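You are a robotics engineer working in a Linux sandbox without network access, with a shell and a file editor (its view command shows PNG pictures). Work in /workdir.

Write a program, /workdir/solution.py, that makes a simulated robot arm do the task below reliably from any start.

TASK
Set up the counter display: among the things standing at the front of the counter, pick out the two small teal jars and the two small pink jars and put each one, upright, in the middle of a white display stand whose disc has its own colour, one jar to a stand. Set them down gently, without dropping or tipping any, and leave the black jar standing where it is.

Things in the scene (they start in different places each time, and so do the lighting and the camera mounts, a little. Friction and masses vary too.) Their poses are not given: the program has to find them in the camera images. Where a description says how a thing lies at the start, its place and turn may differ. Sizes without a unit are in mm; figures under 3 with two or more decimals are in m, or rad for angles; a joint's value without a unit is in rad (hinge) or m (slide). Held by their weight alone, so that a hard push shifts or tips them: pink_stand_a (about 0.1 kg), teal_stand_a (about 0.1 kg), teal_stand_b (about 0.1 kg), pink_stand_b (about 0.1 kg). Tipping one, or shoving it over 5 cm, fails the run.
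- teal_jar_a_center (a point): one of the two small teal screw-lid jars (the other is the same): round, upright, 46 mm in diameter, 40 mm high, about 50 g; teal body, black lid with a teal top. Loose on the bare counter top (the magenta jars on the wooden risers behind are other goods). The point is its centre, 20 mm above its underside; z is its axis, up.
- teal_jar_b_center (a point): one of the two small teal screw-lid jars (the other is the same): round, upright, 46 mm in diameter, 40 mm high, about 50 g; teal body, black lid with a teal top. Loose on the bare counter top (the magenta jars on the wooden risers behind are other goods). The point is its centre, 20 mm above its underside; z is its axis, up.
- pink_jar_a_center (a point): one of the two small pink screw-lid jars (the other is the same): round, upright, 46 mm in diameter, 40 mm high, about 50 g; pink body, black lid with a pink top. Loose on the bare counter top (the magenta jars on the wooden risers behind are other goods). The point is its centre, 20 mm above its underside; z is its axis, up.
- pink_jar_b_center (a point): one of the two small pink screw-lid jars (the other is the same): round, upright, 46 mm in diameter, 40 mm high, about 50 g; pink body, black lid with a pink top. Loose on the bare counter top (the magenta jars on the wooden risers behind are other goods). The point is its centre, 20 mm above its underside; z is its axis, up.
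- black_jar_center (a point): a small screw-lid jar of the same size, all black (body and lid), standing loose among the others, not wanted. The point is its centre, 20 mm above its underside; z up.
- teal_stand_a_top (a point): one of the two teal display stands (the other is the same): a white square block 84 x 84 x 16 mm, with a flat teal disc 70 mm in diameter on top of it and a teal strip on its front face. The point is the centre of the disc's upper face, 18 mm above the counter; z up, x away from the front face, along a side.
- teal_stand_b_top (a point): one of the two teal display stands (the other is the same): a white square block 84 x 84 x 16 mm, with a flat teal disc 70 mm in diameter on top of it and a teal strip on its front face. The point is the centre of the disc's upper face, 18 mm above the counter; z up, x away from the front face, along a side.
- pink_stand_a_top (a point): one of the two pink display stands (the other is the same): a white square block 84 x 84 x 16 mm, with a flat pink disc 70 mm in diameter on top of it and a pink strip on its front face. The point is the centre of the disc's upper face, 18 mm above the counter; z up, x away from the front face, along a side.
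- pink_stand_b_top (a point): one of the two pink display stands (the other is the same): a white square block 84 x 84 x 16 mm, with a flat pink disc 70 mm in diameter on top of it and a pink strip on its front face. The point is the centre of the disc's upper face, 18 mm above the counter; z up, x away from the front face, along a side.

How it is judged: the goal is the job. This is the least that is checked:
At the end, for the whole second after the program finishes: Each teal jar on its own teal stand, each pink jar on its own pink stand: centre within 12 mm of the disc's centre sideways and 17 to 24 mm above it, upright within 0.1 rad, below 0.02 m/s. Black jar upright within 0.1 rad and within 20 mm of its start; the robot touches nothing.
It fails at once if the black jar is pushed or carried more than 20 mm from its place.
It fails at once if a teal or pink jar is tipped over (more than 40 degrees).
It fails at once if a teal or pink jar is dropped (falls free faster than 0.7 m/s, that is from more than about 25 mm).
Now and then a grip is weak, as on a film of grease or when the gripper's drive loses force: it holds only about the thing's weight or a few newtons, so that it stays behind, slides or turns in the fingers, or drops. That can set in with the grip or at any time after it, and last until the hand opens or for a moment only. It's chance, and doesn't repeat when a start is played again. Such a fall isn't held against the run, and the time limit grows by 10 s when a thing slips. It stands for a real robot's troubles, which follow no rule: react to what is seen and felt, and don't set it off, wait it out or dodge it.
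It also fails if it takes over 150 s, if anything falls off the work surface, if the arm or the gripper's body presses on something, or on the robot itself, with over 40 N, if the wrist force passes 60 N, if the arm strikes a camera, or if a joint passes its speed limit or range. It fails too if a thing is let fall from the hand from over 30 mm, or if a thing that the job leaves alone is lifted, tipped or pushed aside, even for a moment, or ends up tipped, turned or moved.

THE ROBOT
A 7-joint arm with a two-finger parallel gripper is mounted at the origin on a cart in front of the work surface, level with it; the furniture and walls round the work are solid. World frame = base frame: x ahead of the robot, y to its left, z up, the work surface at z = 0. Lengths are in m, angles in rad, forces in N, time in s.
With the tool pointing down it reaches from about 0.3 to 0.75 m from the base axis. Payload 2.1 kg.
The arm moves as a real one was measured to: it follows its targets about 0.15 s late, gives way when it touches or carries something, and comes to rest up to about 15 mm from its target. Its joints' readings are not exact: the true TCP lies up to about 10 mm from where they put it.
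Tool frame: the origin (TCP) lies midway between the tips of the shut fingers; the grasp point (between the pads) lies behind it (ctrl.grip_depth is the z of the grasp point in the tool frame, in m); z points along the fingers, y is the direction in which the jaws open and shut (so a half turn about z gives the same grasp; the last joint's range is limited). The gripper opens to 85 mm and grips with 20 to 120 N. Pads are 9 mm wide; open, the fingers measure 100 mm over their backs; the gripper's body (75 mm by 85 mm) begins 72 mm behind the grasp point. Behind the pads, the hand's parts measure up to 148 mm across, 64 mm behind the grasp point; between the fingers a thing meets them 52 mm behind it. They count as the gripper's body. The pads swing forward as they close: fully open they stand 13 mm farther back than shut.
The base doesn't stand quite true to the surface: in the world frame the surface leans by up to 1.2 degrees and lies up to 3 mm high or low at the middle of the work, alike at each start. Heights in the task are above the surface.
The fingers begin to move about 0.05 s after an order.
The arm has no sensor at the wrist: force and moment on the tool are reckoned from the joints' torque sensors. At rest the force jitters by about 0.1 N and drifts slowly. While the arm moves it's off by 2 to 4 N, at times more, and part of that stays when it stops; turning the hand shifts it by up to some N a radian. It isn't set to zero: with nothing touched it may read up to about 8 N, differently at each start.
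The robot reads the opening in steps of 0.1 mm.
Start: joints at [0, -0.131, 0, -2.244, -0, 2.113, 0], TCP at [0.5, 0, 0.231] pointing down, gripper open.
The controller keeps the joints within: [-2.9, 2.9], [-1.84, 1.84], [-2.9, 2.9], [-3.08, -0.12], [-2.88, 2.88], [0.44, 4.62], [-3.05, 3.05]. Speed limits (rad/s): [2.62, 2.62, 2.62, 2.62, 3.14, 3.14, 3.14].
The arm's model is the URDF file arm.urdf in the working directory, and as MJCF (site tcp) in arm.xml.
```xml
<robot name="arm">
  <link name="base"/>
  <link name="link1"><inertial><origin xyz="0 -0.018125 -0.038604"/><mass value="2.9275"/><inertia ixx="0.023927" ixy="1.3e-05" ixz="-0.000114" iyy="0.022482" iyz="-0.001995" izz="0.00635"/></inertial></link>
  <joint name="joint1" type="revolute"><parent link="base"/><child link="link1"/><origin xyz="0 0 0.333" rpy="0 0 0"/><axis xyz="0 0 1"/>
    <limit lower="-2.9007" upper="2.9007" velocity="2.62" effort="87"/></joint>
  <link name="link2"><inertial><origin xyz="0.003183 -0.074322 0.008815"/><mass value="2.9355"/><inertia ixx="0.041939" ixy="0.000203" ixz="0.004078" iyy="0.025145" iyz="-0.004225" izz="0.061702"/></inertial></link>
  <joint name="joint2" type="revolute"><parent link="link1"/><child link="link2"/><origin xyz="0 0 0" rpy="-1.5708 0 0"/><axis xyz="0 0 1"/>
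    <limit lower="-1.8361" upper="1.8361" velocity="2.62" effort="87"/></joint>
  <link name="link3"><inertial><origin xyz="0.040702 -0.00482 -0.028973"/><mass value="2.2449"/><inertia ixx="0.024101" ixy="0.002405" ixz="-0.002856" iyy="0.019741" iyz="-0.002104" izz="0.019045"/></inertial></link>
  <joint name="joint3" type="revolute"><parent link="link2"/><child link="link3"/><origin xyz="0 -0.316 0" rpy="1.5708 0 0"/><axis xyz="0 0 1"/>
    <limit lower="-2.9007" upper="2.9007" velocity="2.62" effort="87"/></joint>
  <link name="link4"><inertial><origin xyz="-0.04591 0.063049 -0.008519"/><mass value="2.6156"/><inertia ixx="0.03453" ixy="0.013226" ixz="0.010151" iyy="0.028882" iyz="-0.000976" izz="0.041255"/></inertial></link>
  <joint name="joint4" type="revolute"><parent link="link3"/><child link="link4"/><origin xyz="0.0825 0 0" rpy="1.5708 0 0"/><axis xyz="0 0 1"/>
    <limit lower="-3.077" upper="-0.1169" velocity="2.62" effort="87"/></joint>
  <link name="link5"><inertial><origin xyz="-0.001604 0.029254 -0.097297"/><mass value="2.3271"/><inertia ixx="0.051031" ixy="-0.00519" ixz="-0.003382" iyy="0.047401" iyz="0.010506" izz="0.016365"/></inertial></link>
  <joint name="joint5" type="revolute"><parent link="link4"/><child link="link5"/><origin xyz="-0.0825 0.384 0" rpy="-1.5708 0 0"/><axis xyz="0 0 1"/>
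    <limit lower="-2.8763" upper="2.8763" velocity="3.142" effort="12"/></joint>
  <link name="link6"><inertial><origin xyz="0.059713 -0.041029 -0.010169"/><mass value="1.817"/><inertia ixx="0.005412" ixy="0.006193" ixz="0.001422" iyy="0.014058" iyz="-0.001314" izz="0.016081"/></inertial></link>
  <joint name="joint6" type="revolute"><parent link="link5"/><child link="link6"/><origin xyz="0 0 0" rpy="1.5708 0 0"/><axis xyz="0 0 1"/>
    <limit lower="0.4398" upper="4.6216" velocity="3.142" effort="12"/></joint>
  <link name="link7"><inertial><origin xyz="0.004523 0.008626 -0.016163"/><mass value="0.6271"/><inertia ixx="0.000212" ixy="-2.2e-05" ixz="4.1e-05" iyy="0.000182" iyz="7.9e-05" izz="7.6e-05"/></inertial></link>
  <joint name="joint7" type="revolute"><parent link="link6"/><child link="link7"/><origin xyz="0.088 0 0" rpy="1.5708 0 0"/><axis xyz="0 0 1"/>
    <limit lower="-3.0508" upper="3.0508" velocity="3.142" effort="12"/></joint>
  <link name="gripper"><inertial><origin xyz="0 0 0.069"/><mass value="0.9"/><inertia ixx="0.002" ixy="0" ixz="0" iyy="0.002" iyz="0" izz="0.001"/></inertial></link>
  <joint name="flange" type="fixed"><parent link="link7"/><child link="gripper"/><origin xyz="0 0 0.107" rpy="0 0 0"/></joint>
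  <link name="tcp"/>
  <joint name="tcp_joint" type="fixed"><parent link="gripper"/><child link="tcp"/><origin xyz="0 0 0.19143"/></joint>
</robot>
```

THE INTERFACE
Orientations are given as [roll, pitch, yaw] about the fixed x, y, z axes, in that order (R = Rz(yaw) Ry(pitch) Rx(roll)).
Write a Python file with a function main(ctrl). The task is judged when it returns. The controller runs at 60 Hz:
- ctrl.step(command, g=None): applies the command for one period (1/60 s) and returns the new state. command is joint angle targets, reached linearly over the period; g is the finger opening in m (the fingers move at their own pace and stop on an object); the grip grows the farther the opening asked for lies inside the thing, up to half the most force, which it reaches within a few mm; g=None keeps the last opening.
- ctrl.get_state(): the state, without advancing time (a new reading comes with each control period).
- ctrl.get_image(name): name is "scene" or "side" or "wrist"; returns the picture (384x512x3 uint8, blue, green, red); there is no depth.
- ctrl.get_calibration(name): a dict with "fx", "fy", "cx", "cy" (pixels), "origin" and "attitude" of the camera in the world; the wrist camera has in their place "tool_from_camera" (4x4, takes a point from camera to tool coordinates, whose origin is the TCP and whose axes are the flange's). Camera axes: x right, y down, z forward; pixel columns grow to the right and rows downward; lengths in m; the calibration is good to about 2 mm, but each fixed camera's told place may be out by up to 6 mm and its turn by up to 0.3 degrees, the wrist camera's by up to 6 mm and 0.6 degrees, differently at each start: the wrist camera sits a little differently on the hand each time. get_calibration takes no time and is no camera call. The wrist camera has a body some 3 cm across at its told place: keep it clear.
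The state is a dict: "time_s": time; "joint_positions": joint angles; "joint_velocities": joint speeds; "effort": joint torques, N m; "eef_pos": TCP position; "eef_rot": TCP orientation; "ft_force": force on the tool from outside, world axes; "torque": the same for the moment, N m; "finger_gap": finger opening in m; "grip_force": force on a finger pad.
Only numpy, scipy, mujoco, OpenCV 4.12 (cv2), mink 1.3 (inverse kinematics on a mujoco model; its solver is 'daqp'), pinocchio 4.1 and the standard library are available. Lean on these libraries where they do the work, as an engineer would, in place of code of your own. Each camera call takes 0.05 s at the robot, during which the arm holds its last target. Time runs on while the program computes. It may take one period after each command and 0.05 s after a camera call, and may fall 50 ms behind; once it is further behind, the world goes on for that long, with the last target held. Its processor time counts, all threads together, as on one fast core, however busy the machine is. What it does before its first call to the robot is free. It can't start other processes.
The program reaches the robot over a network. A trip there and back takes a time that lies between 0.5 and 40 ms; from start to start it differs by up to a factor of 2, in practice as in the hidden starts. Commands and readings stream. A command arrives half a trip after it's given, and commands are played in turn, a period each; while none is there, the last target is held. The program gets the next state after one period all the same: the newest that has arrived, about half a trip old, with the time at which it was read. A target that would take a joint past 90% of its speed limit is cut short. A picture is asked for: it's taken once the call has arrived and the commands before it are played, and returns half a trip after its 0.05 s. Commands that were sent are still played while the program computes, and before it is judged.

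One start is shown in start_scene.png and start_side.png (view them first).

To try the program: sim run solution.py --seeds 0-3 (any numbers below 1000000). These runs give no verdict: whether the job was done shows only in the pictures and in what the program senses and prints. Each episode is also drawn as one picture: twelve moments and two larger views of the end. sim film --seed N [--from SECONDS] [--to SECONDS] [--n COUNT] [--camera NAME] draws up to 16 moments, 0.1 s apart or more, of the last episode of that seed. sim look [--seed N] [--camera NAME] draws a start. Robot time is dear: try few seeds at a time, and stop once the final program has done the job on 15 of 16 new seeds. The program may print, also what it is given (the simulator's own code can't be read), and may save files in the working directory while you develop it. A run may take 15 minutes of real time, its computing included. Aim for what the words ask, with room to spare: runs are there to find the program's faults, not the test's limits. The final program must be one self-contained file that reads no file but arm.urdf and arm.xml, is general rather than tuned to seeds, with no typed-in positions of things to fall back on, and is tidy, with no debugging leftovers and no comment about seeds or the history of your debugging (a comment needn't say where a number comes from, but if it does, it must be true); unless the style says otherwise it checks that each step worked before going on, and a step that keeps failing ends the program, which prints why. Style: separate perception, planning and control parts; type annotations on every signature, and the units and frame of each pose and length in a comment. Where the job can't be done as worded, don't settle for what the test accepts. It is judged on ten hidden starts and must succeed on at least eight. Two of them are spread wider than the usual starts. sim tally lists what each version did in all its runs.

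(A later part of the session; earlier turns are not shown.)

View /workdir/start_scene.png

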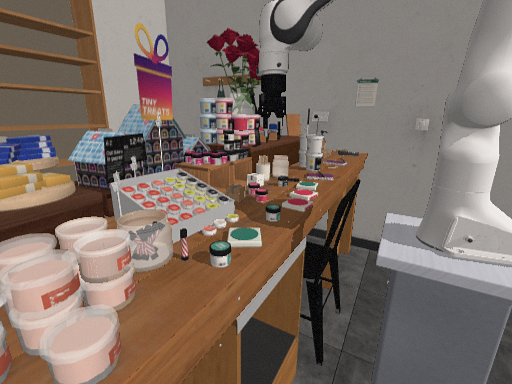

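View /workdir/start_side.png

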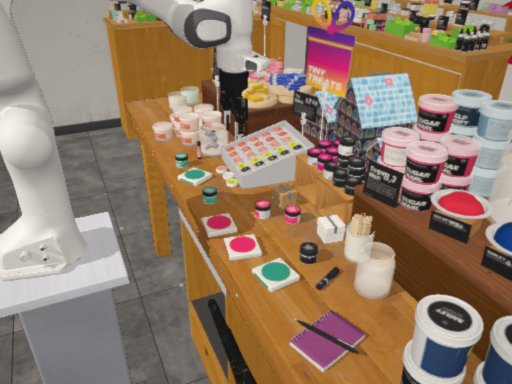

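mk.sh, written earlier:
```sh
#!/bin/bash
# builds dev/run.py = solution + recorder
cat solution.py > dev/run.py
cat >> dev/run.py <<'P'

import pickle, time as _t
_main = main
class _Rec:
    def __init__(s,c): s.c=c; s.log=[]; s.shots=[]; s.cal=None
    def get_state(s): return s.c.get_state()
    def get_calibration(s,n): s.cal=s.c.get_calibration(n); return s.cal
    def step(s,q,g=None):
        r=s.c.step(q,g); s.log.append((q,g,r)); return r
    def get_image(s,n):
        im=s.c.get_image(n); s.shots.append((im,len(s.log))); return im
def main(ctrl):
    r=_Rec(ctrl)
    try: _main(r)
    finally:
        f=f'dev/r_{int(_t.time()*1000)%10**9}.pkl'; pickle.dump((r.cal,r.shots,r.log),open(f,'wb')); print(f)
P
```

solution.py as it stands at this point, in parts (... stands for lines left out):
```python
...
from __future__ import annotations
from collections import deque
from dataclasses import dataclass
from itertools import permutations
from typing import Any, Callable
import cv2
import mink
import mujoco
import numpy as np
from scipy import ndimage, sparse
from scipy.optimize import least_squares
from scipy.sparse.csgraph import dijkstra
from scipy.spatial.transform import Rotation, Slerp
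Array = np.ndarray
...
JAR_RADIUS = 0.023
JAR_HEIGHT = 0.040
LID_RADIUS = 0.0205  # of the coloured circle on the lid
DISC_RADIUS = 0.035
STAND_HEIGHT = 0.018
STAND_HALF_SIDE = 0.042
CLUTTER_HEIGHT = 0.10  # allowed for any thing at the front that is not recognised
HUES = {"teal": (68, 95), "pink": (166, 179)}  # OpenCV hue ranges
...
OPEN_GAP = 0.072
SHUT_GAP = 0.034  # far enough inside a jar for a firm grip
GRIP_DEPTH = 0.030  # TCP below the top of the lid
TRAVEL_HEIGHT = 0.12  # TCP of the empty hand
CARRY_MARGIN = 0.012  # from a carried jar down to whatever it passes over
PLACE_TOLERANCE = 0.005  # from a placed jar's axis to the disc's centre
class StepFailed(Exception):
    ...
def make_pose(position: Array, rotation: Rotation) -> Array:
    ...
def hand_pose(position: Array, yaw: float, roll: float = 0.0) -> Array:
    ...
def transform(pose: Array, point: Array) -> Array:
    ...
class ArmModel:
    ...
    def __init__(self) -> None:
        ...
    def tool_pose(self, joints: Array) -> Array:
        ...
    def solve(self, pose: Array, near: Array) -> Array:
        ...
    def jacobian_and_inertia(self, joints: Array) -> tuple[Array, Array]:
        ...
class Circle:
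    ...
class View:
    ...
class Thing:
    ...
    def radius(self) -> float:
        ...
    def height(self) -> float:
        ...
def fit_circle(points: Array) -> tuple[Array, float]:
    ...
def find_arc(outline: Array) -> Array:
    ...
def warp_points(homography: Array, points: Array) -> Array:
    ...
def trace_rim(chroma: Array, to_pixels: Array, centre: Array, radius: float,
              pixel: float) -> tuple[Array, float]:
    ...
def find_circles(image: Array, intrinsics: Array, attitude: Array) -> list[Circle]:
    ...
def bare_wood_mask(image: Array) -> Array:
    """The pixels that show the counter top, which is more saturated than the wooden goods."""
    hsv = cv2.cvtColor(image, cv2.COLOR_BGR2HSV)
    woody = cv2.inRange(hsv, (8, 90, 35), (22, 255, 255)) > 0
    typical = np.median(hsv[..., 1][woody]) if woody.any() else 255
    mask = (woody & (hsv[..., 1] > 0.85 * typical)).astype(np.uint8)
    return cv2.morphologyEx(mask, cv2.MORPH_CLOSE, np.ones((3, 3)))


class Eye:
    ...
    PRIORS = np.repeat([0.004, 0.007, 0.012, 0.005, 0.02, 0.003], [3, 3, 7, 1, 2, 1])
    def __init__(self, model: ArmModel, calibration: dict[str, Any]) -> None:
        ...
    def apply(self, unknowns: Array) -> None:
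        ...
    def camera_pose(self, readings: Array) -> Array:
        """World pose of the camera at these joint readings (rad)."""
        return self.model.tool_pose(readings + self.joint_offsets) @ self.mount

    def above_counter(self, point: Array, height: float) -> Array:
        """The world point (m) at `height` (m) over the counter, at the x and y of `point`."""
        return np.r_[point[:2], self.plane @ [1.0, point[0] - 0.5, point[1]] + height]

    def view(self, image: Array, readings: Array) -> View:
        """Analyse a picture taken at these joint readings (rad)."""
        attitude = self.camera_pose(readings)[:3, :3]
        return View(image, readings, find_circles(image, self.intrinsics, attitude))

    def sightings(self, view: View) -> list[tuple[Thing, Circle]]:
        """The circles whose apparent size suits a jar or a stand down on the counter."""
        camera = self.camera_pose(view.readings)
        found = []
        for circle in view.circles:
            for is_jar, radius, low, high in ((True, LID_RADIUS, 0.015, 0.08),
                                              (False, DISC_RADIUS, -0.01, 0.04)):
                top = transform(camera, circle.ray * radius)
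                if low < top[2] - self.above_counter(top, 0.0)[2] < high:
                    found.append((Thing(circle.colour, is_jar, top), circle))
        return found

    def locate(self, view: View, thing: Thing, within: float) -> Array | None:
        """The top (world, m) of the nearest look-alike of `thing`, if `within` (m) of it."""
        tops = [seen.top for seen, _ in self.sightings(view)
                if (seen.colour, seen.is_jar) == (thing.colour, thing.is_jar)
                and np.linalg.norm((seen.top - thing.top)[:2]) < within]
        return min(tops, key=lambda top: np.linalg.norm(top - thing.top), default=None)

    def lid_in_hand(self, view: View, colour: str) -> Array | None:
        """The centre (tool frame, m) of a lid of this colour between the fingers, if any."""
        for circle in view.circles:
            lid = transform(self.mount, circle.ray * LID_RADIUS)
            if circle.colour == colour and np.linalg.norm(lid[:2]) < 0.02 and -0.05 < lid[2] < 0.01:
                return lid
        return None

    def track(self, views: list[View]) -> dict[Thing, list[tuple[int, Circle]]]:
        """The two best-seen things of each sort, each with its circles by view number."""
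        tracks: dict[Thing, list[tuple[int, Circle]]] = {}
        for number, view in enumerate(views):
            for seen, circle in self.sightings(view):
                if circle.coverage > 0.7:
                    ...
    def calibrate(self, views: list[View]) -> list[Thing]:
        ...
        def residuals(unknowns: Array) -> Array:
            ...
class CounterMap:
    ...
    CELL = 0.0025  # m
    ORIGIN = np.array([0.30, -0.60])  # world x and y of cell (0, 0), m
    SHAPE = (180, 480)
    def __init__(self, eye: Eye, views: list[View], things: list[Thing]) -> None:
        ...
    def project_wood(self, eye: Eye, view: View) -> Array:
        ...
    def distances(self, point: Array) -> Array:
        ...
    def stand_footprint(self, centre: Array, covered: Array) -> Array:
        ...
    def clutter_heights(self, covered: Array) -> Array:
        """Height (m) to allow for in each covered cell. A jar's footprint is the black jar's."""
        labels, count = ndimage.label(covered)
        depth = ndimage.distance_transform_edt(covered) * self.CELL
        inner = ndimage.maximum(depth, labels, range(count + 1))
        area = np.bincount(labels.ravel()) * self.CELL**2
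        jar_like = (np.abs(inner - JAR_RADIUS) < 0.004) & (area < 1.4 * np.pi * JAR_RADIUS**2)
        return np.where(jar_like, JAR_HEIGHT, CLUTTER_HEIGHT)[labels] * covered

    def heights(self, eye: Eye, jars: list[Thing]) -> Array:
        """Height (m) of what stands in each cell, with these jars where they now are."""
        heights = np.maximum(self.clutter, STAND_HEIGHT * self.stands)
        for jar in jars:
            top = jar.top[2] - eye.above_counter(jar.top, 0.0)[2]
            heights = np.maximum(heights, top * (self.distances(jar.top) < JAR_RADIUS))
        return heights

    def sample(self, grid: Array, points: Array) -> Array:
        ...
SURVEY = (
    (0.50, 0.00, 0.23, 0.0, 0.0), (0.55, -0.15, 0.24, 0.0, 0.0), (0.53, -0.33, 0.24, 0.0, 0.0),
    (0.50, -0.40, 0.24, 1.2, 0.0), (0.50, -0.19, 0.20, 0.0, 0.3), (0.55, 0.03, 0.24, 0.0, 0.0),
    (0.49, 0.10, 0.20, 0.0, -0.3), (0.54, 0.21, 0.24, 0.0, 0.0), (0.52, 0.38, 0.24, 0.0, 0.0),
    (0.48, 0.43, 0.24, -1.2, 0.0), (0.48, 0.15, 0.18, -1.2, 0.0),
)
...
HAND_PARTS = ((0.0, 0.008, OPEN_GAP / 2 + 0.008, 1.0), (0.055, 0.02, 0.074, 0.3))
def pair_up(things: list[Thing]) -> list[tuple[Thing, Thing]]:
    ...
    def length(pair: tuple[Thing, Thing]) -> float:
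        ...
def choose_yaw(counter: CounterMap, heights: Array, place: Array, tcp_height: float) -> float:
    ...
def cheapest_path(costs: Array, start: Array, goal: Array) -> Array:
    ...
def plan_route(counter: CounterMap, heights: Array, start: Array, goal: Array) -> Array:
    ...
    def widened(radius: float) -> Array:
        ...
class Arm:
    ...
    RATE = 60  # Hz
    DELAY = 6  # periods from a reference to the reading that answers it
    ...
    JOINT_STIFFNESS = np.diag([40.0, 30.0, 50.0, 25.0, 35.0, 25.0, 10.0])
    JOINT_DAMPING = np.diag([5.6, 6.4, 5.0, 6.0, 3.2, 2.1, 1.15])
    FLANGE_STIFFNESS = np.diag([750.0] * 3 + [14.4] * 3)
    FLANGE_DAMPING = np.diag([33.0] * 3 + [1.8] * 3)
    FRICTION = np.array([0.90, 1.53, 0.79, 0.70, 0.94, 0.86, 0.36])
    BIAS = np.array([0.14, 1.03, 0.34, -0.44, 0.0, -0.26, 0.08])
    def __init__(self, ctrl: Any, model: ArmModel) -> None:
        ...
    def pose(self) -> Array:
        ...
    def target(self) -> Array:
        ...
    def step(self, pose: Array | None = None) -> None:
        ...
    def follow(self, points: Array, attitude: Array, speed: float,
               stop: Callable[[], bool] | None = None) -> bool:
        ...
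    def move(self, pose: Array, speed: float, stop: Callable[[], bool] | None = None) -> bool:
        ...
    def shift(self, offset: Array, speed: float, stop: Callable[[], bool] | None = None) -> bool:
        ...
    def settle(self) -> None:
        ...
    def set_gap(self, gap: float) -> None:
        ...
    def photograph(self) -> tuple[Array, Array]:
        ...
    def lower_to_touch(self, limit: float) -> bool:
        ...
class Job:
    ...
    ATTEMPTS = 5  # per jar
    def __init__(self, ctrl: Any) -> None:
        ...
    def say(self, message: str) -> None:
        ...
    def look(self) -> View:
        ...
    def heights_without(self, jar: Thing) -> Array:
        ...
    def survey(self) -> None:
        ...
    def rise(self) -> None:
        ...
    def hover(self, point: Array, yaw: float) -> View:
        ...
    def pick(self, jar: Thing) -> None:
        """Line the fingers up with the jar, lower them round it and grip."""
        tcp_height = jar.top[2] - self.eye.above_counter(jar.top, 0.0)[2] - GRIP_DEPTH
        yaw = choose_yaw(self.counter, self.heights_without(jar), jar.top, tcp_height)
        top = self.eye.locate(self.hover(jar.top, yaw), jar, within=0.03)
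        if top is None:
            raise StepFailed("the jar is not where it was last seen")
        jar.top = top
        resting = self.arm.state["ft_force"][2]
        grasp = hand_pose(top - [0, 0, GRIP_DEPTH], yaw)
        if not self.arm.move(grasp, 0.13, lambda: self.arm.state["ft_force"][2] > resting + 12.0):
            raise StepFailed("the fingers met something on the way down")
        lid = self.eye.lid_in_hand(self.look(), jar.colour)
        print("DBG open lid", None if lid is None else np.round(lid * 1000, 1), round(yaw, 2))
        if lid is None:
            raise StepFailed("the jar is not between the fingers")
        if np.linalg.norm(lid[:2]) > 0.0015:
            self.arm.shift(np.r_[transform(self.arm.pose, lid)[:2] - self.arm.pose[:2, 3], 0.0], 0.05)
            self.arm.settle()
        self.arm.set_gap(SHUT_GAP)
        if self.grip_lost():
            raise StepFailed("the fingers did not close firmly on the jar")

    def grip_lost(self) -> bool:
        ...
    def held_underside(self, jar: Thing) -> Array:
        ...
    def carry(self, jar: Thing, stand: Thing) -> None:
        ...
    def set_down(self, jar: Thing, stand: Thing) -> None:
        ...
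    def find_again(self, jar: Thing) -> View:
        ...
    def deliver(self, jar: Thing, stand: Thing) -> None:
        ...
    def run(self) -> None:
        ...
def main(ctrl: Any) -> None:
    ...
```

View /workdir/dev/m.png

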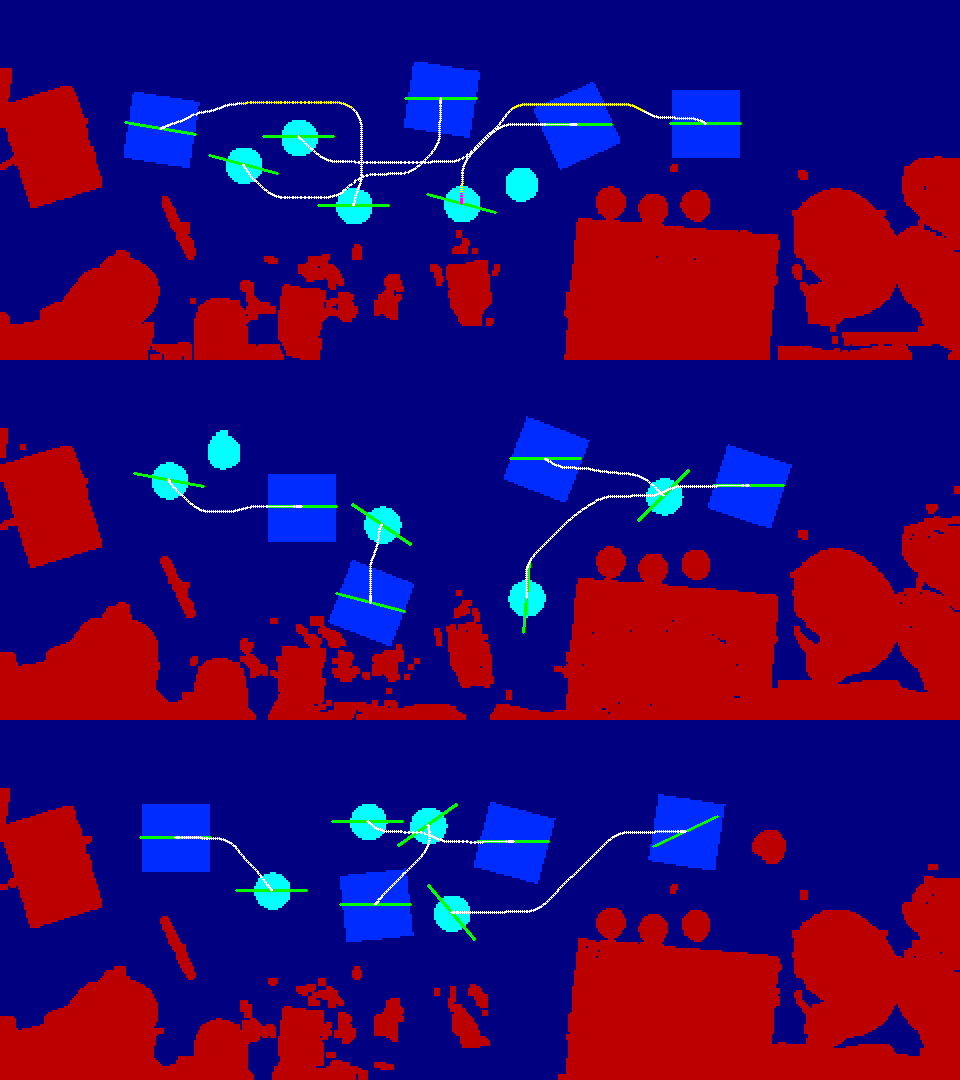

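```bash
cd /workdir; python3 - <<'E'
s=open('solution.py').read()
s=s.replace("0.85 * typical","0.78 * typical").replace("np.abs(inner - JAR_RADIUS) < 0.004","np.abs(inner - JAR_RADIUS) < 0.006")
old=s[s.index("        for circle in view.circles:\n            for is_jar, radius"):s.index("    def locate(")]
new='''        for circle in view.circles:
            for is_jar, radius, levels in ((True, LID_RADIUS, (JAR_HEIGHT, JAR_HEIGHT + STAND_HEIGHT)),
                                           (False, DISC_RADIUS, (STAND_HEIGHT,))):
                # Size gives a rough range; the nearest level it can rest at gives a fine one.
                rough = transform(camera, circle.ray * radius)
                level = min(levels, key=lambda height: abs(height - self.height(rough)))
                if abs(level - self.height(rough)) < 0.025:
                    sight = rough - camera[:3, 3]
                    top = rough + sight * (level - self.height(rough)) / sight[2]
                    found.append((Thing(circle.colour, is_jar, top), circle))
        return found

'''
s=s.replace(old,new)
s=s.replace('''    def view(self, image''','''    def height(self, point: Array) -> float:
        """Height (m) of a world point (m) over the counter."""
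        return float(point[2] - self.above_counter(point, 0.0)[2])

    def view(self, image''')
s=s.replace('''            top = jar.top[2] - eye.above_counter(jar.top, 0.0)[2]
            heights = np.maximum(heights, top * (''','''            heights = np.maximum(heights, eye.height(jar.top) * (''')
s=s.replace("jar.top[2] - self.eye.above_counter(jar.top, 0.0)[2] - GRIP","self.eye.height(jar.top) - GRIP")
open('solution.py','w').write(s)
E
dev/mk.sh; sim run dev/run.py --seeds 0-1
```

```text
seed 0: ran (67.58 s, 0.79 s of it while the program computed)
  peaks (forces smoothed over 0.04 s; joint_speed as a share of its limit): {'wrist_N': 8.55, 'joint_speed': 0.75}
  printed:
    DBG open lid [  0.9   0.4 -26.6] 0.0
    DBG held lid [  1.   -0.3 -26.1] 0.043452000000000005 63.176041916012764
    DBG held lid [  1.   -0.3 -26. ] 0.043452000000000005 63.17821506410837
    DBG touch True [ 0.7 -1.  -2.9]
    DBG disc [-0.1 -0.   0. ] jar [-0.8 -1.3 40. ]
      25.2 s  pink jar stands 1.5 mm from the middle of its stand
    DBG open lid [  2.1   0.2 -26.3] 0.0
    DBG held lid [ -1.   -0.3 -26.9] 0.04544 6.504817754030228
      30.1 s  pink jar: the jar is no longer in the hand
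    DBG disc None jar [ 121.3 -141.1   21.2]
    DBG open lid [  2.   -0.1 -26. ] 0.0
    DBG held lid [ -0.8  -0.3 -25.8] 0.04331 63.76601714640856
    DBG held lid [ -0.9  -0.2 -25.9] 0.04331 63.73122554272413
    DBG touch True [ 0.6 -0.6 -3.2]
    DBG disc [-0.2 -0.   0. ] jar [-0.9 -0.8 40. ]
      41.5 s  pink jar stands 1.2 mm from the middle of its stand
    DBG open lid [  2.    0.7 -26.1] 0.0
    DBG held lid [  0.3  -0.3 -26.2] 0.043452000000000005 63.57378713786602
    DBG held lid [  0.3  -0.3 -26.3] 0.043452000000000005 63.562392108142376
    DBG touch True [ 0.8  0.1 -3.1]
    DBG disc [-0.   0.1  0. ] jar [-0.6 -0.3 40. ]
      54.1 s  teal jar stands 0.7 mm from the middle of its stand
    DBG open lid [  2.2  -1.3 -25.9] 0.61
    DBG held lid [ -1.1  -0.3 -25.6] 0.04331 63.427177369594574
    DBG held lid [ -1.2  -0.3 -25.7] 0.04331 63.383256420493126
    DBG touch True [ 0.7  0.3 -3.1]
    DBG disc [-0.1 -0.   0. ] jar [-0.6 -0.2 40. ]
      66.2 s  teal jar stands 0.6 mm from the middle of its stand
      66.2 s  all four jars are on their stands
    dev/r_222449310.pkl
seed 1: ran (65.15 s, 0.72 s of it while the program computed)
  peaks (forces smoothed over 0.04 s; joint_speed as a share of its limit): {'wrist_N': 9.42, 'joint_speed': 0.72}
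  printed:
    DBG open lid [  1.9   0.5 -25.8] 0.0
    DBG held lid [ -0.6  -0.1 -25.6] 0.04331 64.00219213217497
    DBG held lid [ -0.5  -0.1 -25.6] 0.04331 64.0060394257307
    DBG touch True [ 0.3 -0.3 -3.5]
    DBG disc [-0.4  0.   0. ] jar [-1.4 -0.3 40. ]
      25.4 s  teal jar stands 1.4 mm from the middle of its stand
    DBG open lid [  2.5  -0.7 -25.5] 0.35
    DBG held lid [ -1.3  -0.1 -25.4] 0.04331 63.0695204436779
    DBG held lid [ -1.3   0.  -25.5] 0.04331 63.033119067549706
    DBG touch True [ 0.6 -0.4 -3.6]
    DBG disc [-0.5 -0.   0. ] jar [-0.9 -0.6 40. ]
      36.9 s  teal jar stands 1.0 mm from the middle of its stand
    DBG open lid [  2.4  -0.1 -26.3] 0.0
    DBG held lid [ -1.    0.1 -26.4] 0.044588 27.238536179065704
    DBG held lid [ -1.    0.  -26.4] 0.044588 27.24309951066971
    DBG touch True [ 0.9  0.4 -4.3]
    DBG disc [-0.3 -0.2  0. ] jar [-1.3  0.2 40. ]
      49.9 s  pink jar stands 1.3 mm from the middle of its stand
    DBG open lid [  1.5  -1.2 -25.9] -0.35
    DBG held lid [ -0.4   0.1 -25.7] 0.04331 63.33903081715107
    DBG held lid [ -0.4  -0.1 -25.6] 0.04331 63.38399413973093
    DBG touch True [ 0.8  0.3 -2.9]
    DBG disc [-0.1 -0.1  0. ] jar [-0.8  0.2 40. ]
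      63.7 s  pink jar stands 0.8 mm from the middle of its stand
      63.7 s  all four jars are on their stands
    dev/r_222443987.pkl
seed 0 drawn, picture: /workdir/pics/film_8_0.png
seed 1 drawn, picture: /workdir/pics/film_8_1.png
2 run
```

View /workdir/pics/film_8_0.png

```bash
cd /workdir; cat > dev/lg.py <<'E'
import sys,pickle;sys.path.insert(0,'.')
from solution import *
np.set_printoptions(precision=1,suppress=True,linewidth=200)
cal,shots,log=pickle.load(open(sys.argv[1],'rb'));a,b,n=float(sys.argv[2]),float(sys.argv[3]),int(sys.argv[4])
for q,g,s in log[::n]:
    if a<=s['time_s']<=b: print('%.2f'%s['time_s'],s['eef_pos']*1e3,s['ft_force'],'g %.1f gap %.1f F %.1f'%(g*1e3,s['finger_gap']*1e3,s['grip_force']))
im=[cv2.putText(i.copy(),'%.1f'%log[k][2]['time_s'],(5,25),0,.8,(255,255,255),2) for i,k in shots if a<=log[k][2]['time_s']<=(float(sys.argv[5]) if len(sys.argv)>5 else b)][:12]
if im:
  im+=[im[0]*0]*(-len(im)%3);cv2.imwrite('dev/m.png',np.vstack([np.hstack(im[i:i+3]) for i in range(0,len(im),3)]))
E
python3 dev/lg.py dev/r_222449310.pkl 27 42 6
```

View /workdir/dev/m.png

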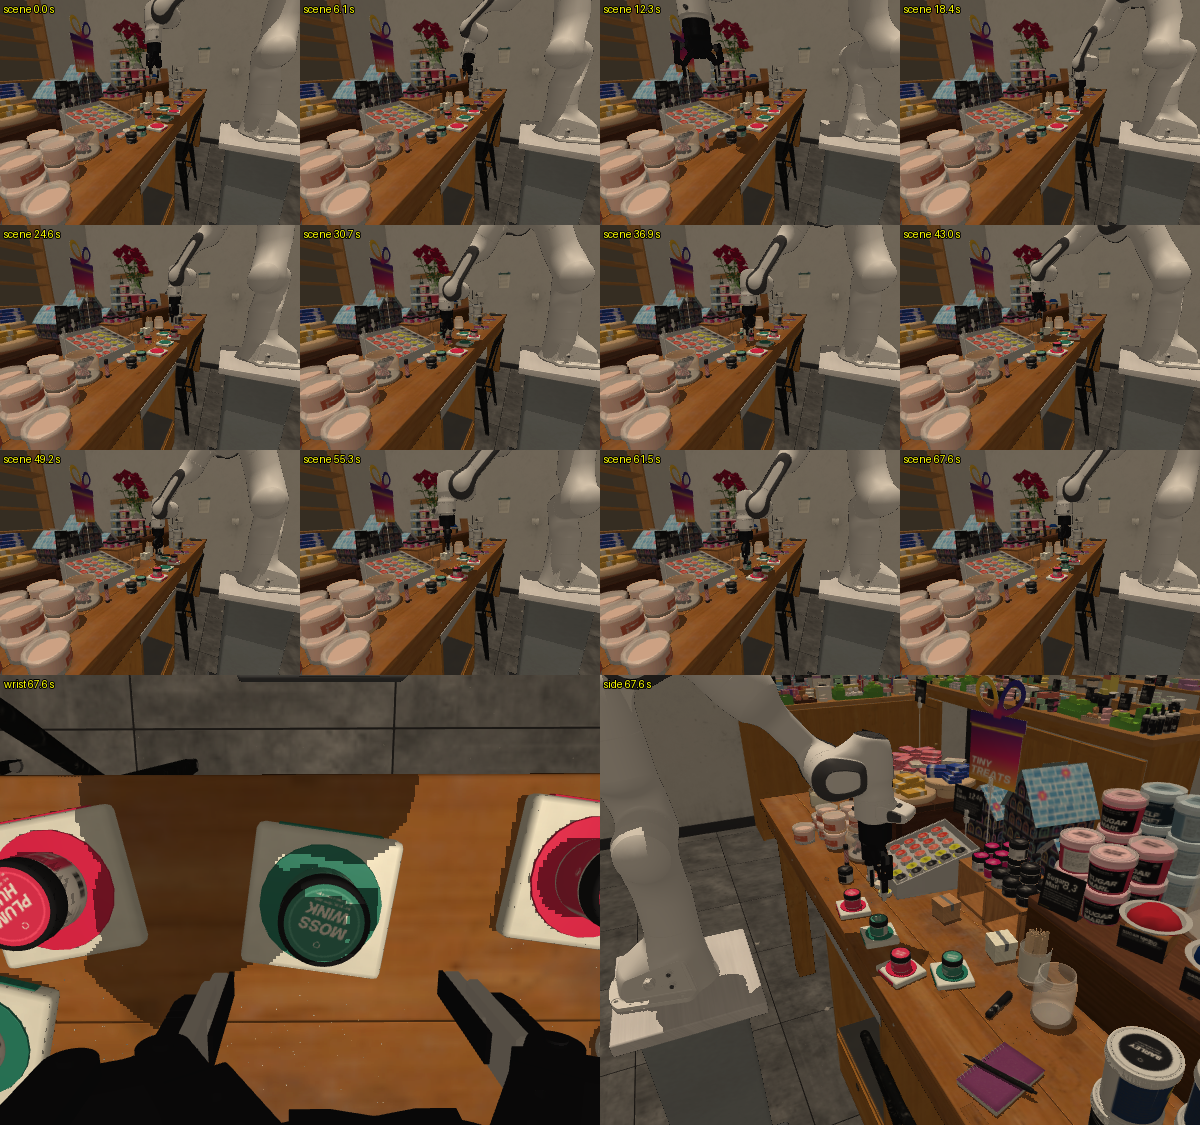

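```text
27.01 [565.8 -27.9 112.1] [ 1.5  2.5 -3.3] g 72.0 gap 72.0 F 0.0
27.11 [565.8 -27.8 104.3] [ 1.6  2.4 -3.5] g 72.0 gap 72.0 F 0.0
27.21 [566.  -27.7  94.4] [ 0.8  2.7 -3.6] g 72.0 gap 72.0 F 0.0
27.31 [566.2 -27.5  82.8] [ 1.1  1.7 -4.2] g 72.0 gap 72.0 F 0.0
27.41 [566.4 -27.4  70.3] [ 1.3  3.1 -3.1] g 72.0 gap 72.0 F 0.0
27.51 [566.5 -27.2  57.4] [ 0.8  2.6 -3.6] g 72.0 gap 72.0 F 0.0
27.61 [566.7 -27.1  45. ] [ 1.2  2.3 -4.1] g 72.0 gap 72.0 F 0.0
27.71 [566.8 -26.9  33.8] [ 1.6  2.2 -3.6] g 72.0 gap 72.0 F 0.0
27.81 [566.7 -26.8  24.5] [ 0.6  2.  -3.8] g 72.0 gap 72.0 F 0.0
27.91 [566.5 -26.7  17.6] [ 1.4  2.3 -3.7] g 72.0 gap 72.0 F 0.0
28.01 [566.4 -26.7  13.3] [ 0.6  3.  -4.1] g 72.0 gap 72.0 F 0.0
28.11 [566.4 -26.6  11.3] [ 1.3  2.6 -3.5] g 72.0 gap 72.0 F 0.0
28.21 [566.3 -26.6  10.9] [ 1.1  2.7 -4. ] g 72.0 gap 72.0 F 0.0
28.31 [566.3 -26.6  10.9] [ 1.1  2.7 -4. ] g 72.0 gap 72.0 F 0.0
28.41 [566.3 -26.6  10.9] [ 1.3  2.7 -3.9] g 72.0 gap 72.0 F 0.0
28.57 [566.3 -26.6  10.9] [ 1.4  2.6 -3.9] g 72.0 gap 72.0 F 0.0
28.67 [566.8 -26.7  10.9] [ 1.5  3.3 -3.8] g 72.0 gap 72.0 F 0.0
28.77 [568.4 -26.7  10.7] [ 1.3  3.2 -3.3] g 72.0 gap 72.0 F 0.0
28.87 [569.4 -26.8  10.4] [ 0.4  3.3 -4.1] g 72.0 gap 72.0 F 0.0
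28.97 [569.4 -26.8  10.4] [ 0.2  3.  -4. ] g 72.0 gap 72.0 F 0.0
29.07 [569.4 -26.8  10.4] [ 0.4  2.8 -4. ] g 72.0 gap 72.0 F 0.0
29.17 [569.4 -26.8  10.4] [ 0.4  2.4 -3.9] g 34.0 gap 67.3 F 0.0
29.27 [569.4 -26.8  10.4] [ 0.6  2.5 -4.1] g 34.0 gap 52.4 F 0.0
29.37 [570.5 -26.8  11.8] [ 1.2  2.6 -3.2] g 34.0 gap 43.3 F 63.6
29.47 [570.2 -26.8  11.6] [ 1.7  2.4 -4.9] g 34.0 gap 43.3 F 63.6
29.63 [569.4 -26.8  10.7] [ 1.1  2.4 -5.5] g 34.0 gap 45.4 F 6.5
29.73 [569.1 -26.8  10.7] [ 1.7  2.7 -5.4] g 34.0 gap 45.4 F 6.5
29.83 [568.9 -26.8  10.9] [ 1.4  3.3 -4.9] g 34.0 gap 45.4 F 6.5
29.93 [568.9 -26.8  10.8] [ 0.9  3.3 -4.7] g 34.0 gap 45.4 F 6.5
30.09 [568.9 -26.8  10.8] [ 1.3  2.9 -4.5] g 72.0 gap 45.4 F 6.5
30.19 [568.9 -26.8  10.9] [ 1.4  3.2 -3.6] g 72.0 gap 55.1 F 0.0
30.29 [568.9 -26.8  10.9] [ 1.4  3.2 -3.6] g 72.0 gap 70.1 F 0.0
30.39 [568.9 -26.8  10.9] [ 1.7  3.2 -4. ] g 72.0 gap 72.0 F 0.0
30.49 [569.  -26.8  11. ] [ 2.   3.1 -3.8] g 72.0 gap 72.0 F 0.0
30.59 [569.  -26.8  11.1] [ 1.9  3.  -3.8] g 72.0 gap 72.0 F 0.0
30.69 [569.3 -26.8  12.6] [ 1.3  2.8 -4.6] g 72.0 gap 72.0 F 0.0
30.79 [569.6 -26.9  21.2] [ 1.1  2.8 -5.2] g 72.0 gap 72.0 F 0.0
30.89 [569.8 -27.2  38.7] [ 1.1  2.4 -4. ] g 72.0 gap 72.0 F 0.0
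30.99 [569.3 -27.4  62. ] [ 1.3  1.9 -4.2] g 72.0 gap 72.0 F 0.0
31.09 [569.  -27.7  86.3] [ 0.7  2.5 -2.7] g 72.0 gap 72.0 F 0.0
31.19 [568.8 -28.  105.9] [ 1.1  2.4 -3.1] g 72.0 gap 72.0 F 0.0
31.29 [568.6 -28.1 117.2] [ 0.6  2.1 -3.3] g 72.0 gap 72.0 F 0.0
31.39 [568.5 -28.1 120.1] [ 0.9  2.6 -3.3] g 72.0 gap 72.0 F 0.0
31.49 [568.3 -28.1 119.9] [ 0.9  2.3 -3.7] g 72.0 gap 72.0 F 0.0
31.59 [568.3 -28.1 119.9] [ 0.7  2.4 -3.7] g 72.0 gap 72.0 F 0.0
31.76 [568.3 -28.1 119.9] [ 0.7  2.4 -3.7] g 72.0 gap 72.0 F 0.0
31.86 [568.1 -28.1 120. ] [ 1.6  2.1 -3.7] g 72.0 gap 72.0 F 0.0
31.96 [566.7 -28.1 120.2] [ 1.5  2.5 -4.2] g 72.0 gap 72.0 F 0.0
32.06 [565.7 -28.  120.3] [ 1.2  2.9 -3.6] g 72.0 gap 72.0 F 0.0
32.16 [565.6 -28.  120.3] [ 1.6  2.5 -3.7] g 72.0 gap 72.0 F 0.0
32.26 [565.6 -28.  120.3] [ 1.6  2.5 -3.6] g 72.0 gap 72.0 F 0.0
32.42 [565.6 -28.  120.3] [ 1.6  2.7 -3.7] g 72.0 gap 72.0 F 0.0
32.52 [565.6 -28.  120.2] [ 1.5  2.3 -3.7] g 72.0 gap 72.0 F 0.0
32.62 [565.5 -28.  119.1] [ 1.2  1.4 -2.7] g 72.0 gap 72.0 F 0.0
32.73 [565.4 -28.  115.6] [ 1.5  3.  -2.7] g 72.0 gap 72.0 F 0.0
32.83 [565.4 -27.9 109.2] [ 0.6  2.6 -3.2] g 72.0 gap 72.0 F 0.0
32.92 [565.5 -27.8 100.3] [ 1.   1.9 -3.5] g 72.0 gap 72.0 F 0.0
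33.02 [565.7 -27.7  89.5] [ 0.7  3.1 -4. ] g 72.0 gap 72.0 F 0.0
33.12 [565.9 -27.5  77.3] [ 0.9  2.9 -4.2] g 72.0 gap 72.0 F 0.0
33.23 [566.1 -27.4  64.4] [ 1.3  2.2 -4. ] g 72.0 gap 72.0 F 0.0
33.33 [566.3 -27.3  51.7] [ 2.   2.9 -4.3] g 72.0 gap 72.0 F 0.0
33.42 [566.5 -27.1  39.9] [ 1.4  2.1 -3.7] g 72.0 gap 72.0 F 0.0
33.52 [566.4 -27.   29.5] [ 1.   3.  -4.1] g 72.0 gap 72.0 F 0.0
33.62 [566.3 -26.9  21.4] [ 1.3  3.3 -4.4] g 72.0 gap 72.0 F 0.0
33.73 [566.1 -26.8  15.7] [ 0.6  3.2 -3.7] g 72.0 gap 72.0 F 0.0
33.83 [566.1 -26.8  12.7] [ 1.6  2.2 -3.4] g 72.0 gap 72.0 F 0.0
33.92 [566.1 -26.8  11.5] [ 0.8  1.5 -2.8] g 72.0 gap 72.0 F 0.0
34.02 [566.  -26.8  11.4] [ 0.9  1.6 -3. ] g 72.0 gap 72.0 F 0.0
34.12 [566.  -26.8  11.3] [ 0.8  1.7 -3. ] g 72.0 gap 72.0 F 0.0
34.28 [565.9 -26.8  11.1] [ 1.1  1.9 -3.1] g 72.0 gap 72.0 F 0.0
34.38 [565.9 -26.8  11.1] [ 1.   1.7 -3.2] g 72.0 gap 72.0 F 0.0
34.48 [567.1 -26.8  11.1] [ 0.8  2.2 -2.9] g 72.0 gap 72.0 F 0.0
34.58 [568.6 -26.9  10.9] [ 1.4  2.7 -3. ] g 72.0 gap 72.0 F 0.0
34.68 [568.8 -26.9  10.7] [ 1.3  3.3 -2.5] g 72.0 gap 72.0 F 0.0
34.78 [568.8 -26.9  10.7] [ 1.4  2.8 -2.7] g 72.0 gap 72.0 F 0.0
34.88 [568.8 -26.9  10.7] [ 1.2  2.8 -3. ] g 34.0 gap 71.4 F 0.0
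34.98 [568.8 -26.9  10.7] [ 1.3  2.8 -3.3] g 34.0 gap 57.4 F 0.0
35.08 [569.2 -26.9  11.3] [ 2.4  1.6 -2.8] g 34.0 gap 43.3 F 64.2
35.18 [570. -27.  12.] [ 0.5  2.8 -4.2] g 34.0 gap 43.3 F 63.5
35.34 [569.4 -27.   11.3] [ 0.8  2.1 -1.1] g 34.0 gap 43.3 F 64.1
35.44 [569.5 -27.   11.3] [ 1.   2.  -1.5] g 34.0 gap 43.3 F 64.1
35.54 [568.7 -27.   12.7] [ 0.5  1.9 -5.4] g 34.0 gap 43.3 F 63.8
35.64 [568.3 -27.   18.9] [ 2.2  3.2 -5.8] g 34.0 gap 43.3 F 63.8
35.74 [568.4 -27.2  28.6] [ 0.8  2.1 -4.9] g 34.0 gap 43.3 F 63.8
35.84 [568.5 -27.3  36.6] [ 0.4  2.3 -4. ] g 34.0 gap 43.3 F 63.8
35.94 [568.4 -27.3  39.2] [ 1.5  2.  -3.4] g 34.0 gap 43.3 F 63.8
36.04 [568.  -27.3  38.9] [ 1.7  2.1 -3.3] g 34.0 gap 43.3 F 63.8
36.20 [568.  -27.3  38.9] [ 2.   2.3 -3.3] g 34.0 gap 43.3 F 63.8
36.30 [568.  -27.3  39. ] [ 1.9  2.5 -3.6] g 34.0 gap 43.3 F 63.8
36.40 [568.2 -27.3  39.5] [ 1.5  2.3 -4.5] g 34.0 gap 43.3 F 63.8
36.50 [567.7 -27.4  41.8] [ 1.1  2.9 -5.7] g 34.0 gap 43.3 F 63.8
36.60 [565.  -26.7  44.7] [ 1.3  1.9 -4.1] g 34.0 gap 43.3 F 63.8
36.70 [558.1 -21.2  44.7] [ 1.4  1.7 -3.4] g 34.0 gap 43.3 F 63.8
36.80 [549.4 -10.9  43.8] [ 1.8  1.6 -4. ] g 34.0 gap 43.3 F 63.8
36.90 [539.4   2.5  43.4] [ 2.1  2.6 -5. ] g 34.0 gap 43.3 F 63.8
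37.00 [526.9  16.8  43.4] [ 1.8  2.4 -4.8] g 34.0 gap 43.3 F 63.8
37.10 [511.2  30.   43.6] [ 2.3  3.4 -3.9] g 34.0 gap 43.3 F 63.8
37.20 [490.1  35.1  43.7] [ 1.3  2.  -3.9] g 34.0 gap 43.3 F 63.8
37.30 [467.8  34.9  43.7] [ 0.4  0.8 -4.4] g 34.0 gap 43.3 F 63.8
37.40 [449.   44.2  43.8] [-0.4  1.3 -4.5] g 34.0 gap 43.3 F 63.8
37.50 [443.5  64.2  44.1] [ 0.6  2.4 -5.1] g 34.0 gap 43.3 F 63.8
37.60 [444.6  81.9  44.2] [ 1.5  2.4 -5. ] g 34.0 gap 43.3 F 63.7
37.70 [445.1  95.   44. ] [ 1.5  3.4 -4.5] g 34.0 gap 43.3 F 63.7
37.80 [445.3 104.4  43.9] [ 0.8  3.9 -4.1] g 34.0 gap 43.3 F 63.7
37.90 [445.6 110.6  44. ] [ 0.5  2.2 -3.9] g 34.0 gap 43.3 F 63.7
38.00 [446.  113.9  44.3] [ 0.9  2.9 -4.6] g 34.0 gap 43.3 F 63.7
38.10 [446.2 114.8  44.5] [ 0.9  2.3 -4.5] g 34.0 gap 43.3 F 63.7
38.20 [446.2 114.9  44.5] [ 1.2  1.4 -4.8] g 34.0 gap 43.3 F 63.7
38.30 [446.1 115.   44.5] [ 1.9  1.7 -5. ] g 34.0 gap 43.3 F 63.7
38.47 [446.1 115.2  44.5] [ 1.9  1.6 -4.6] g 34.0 gap 43.3 F 63.7
38.57 [446.  115.2  44.3] [ 1.8  1.7 -4.2] g 34.0 gap 43.3 F 63.7
38.67 [445.7 115.2  42.6] [ 0.9  3.3 -5. ] g 34.0 gap 43.3 F 63.7
38.77 [445.6 115.2  40.7] [ 1.5  1.8 -4.9] g 34.0 gap 43.3 F 63.7
38.87 [445.6 115.2  40.2] [ 1.4  1.9 -3.6] g 34.0 gap 43.3 F 63.7
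38.97 [445.8 115.3  39. ] [ 1.6  3.5 -4.5] g 34.0 gap 43.3 F 63.7
39.07 [445.8 115.4  37.3] [ 0.3  3.3 -4.2] g 34.0 gap 43.3 F 63.7
39.17 [445.7 115.5  35.7] [ 1.1  3.5 -4.2] g 34.0 gap 43.3 F 63.7
39.27 [445.8 115.5  34.1] [ 0.9  2.1 -4.1] g 34.0 gap 43.3 F 63.7
39.37 [445.8 115.6  32.6] [ 1.1  3.7 -4.3] g 34.0 gap 43.3 F 63.7
39.47 [445.8 115.7  31.1] [ 0.9  2.3 -4.1] g 34.0 gap 43.3 F 63.7
39.57 [445.9 115.8  29.7] [ 1.7  3.5 -4.5] g 34.0 gap 43.3 F 63.7
39.67 [446.6 116.   29.2] [-0.7  2.3  2.4] g 34.0 gap 43.3 F 64.3
39.77 [447.  116.1  29.3] [ 0.9  2.7 -3.6] g 34.0 gap 43.3 F 63.7
39.87 [446.9 116.2  29.3] [ 1.1  3.3 -3.4] g 34.0 gap 43.3 F 63.7
39.97 [446.9 116.2  29.3] [ 1.1  3.1 -3.6] g 72.0 gap 43.3 F 63.7
40.07 [446.9 116.2  29.3] [ 1.   3.  -3.4] g 72.0 gap 50.6 F 0.0
40.17 [446.9 116.2  29.3] [ 0.9  3.1 -3.4] g 72.0 gap 65.5 F 0.0
40.27 [446.9 116.2  29.3] [ 1.   2.7 -3.4] g 72.0 gap 72.0 F 0.0
40.37 [446.8 116.3  29.3] [ 1.   2.9 -3.3] g 72.0 gap 72.0 F 0.0
40.47 [446.8 116.3  29.3] [ 0.9  3.2 -3.3] g 72.0 gap 72.0 F 0.0
40.57 [446.7 116.3  29.6] [ 1.1  3.7 -4.5] g 72.0 gap 72.0 F 0.0
40.67 [446.3 116.1  34.7] [ 1.4  2.9 -4.7] g 72.0 gap 72.0 F 0.0
40.77 [446.2 115.8  48.5] [ 0.9  2.5 -5.9] g 72.0 gap 72.0 F 0.0
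40.87 [446.4 115.6  69.1] [ 0.2  2.8 -3.6] g 72.0 gap 72.0 F 0.0
40.97 [446.5 115.3  91.2] [ 1.7  3.  -3.5] g 72.0 gap 72.0 F 0.0
41.07 [446.3 114.9 108.9] [ 1.2  2.9 -2.8] g 72.0 gap 72.0 F 0.0
41.17 [445.9 114.7 118.6] [ 1.9  2.4 -4.2] g 72.0 gap 72.0 F 0.0
41.27 [445.8 114.6 120.5] [ 1.9  2.8 -4.2] g 72.0 gap 72.0 F 0.0
41.37 [445.7 114.6 120.4] [ 2.1  2.5 -4.4] g 72.0 gap 72.0 F 0.0
41.53 [445.7 114.6 120.4] [ 1.6  3.  -4.6] g 72.0 gap 72.0 F 0.0
41.63 [445.7 114.6 120.4] [ 1.7  3.1 -4.4] g 72.0 gap 72.0 F 0.0
41.73 [446.8 114.  120.5] [ 0.4  3.4 -4.1] g 72.0 gap 72.0 F 0.0
41.83 [454.1 108.  120.6] [-0.5  3.4 -4.1] g 72.0 gap 72.0 F 0.0
41.93 [469.3  93.  120.7] [-0.5  3.3 -3.5] g 72.0 gap 72.0 F 0.0
```

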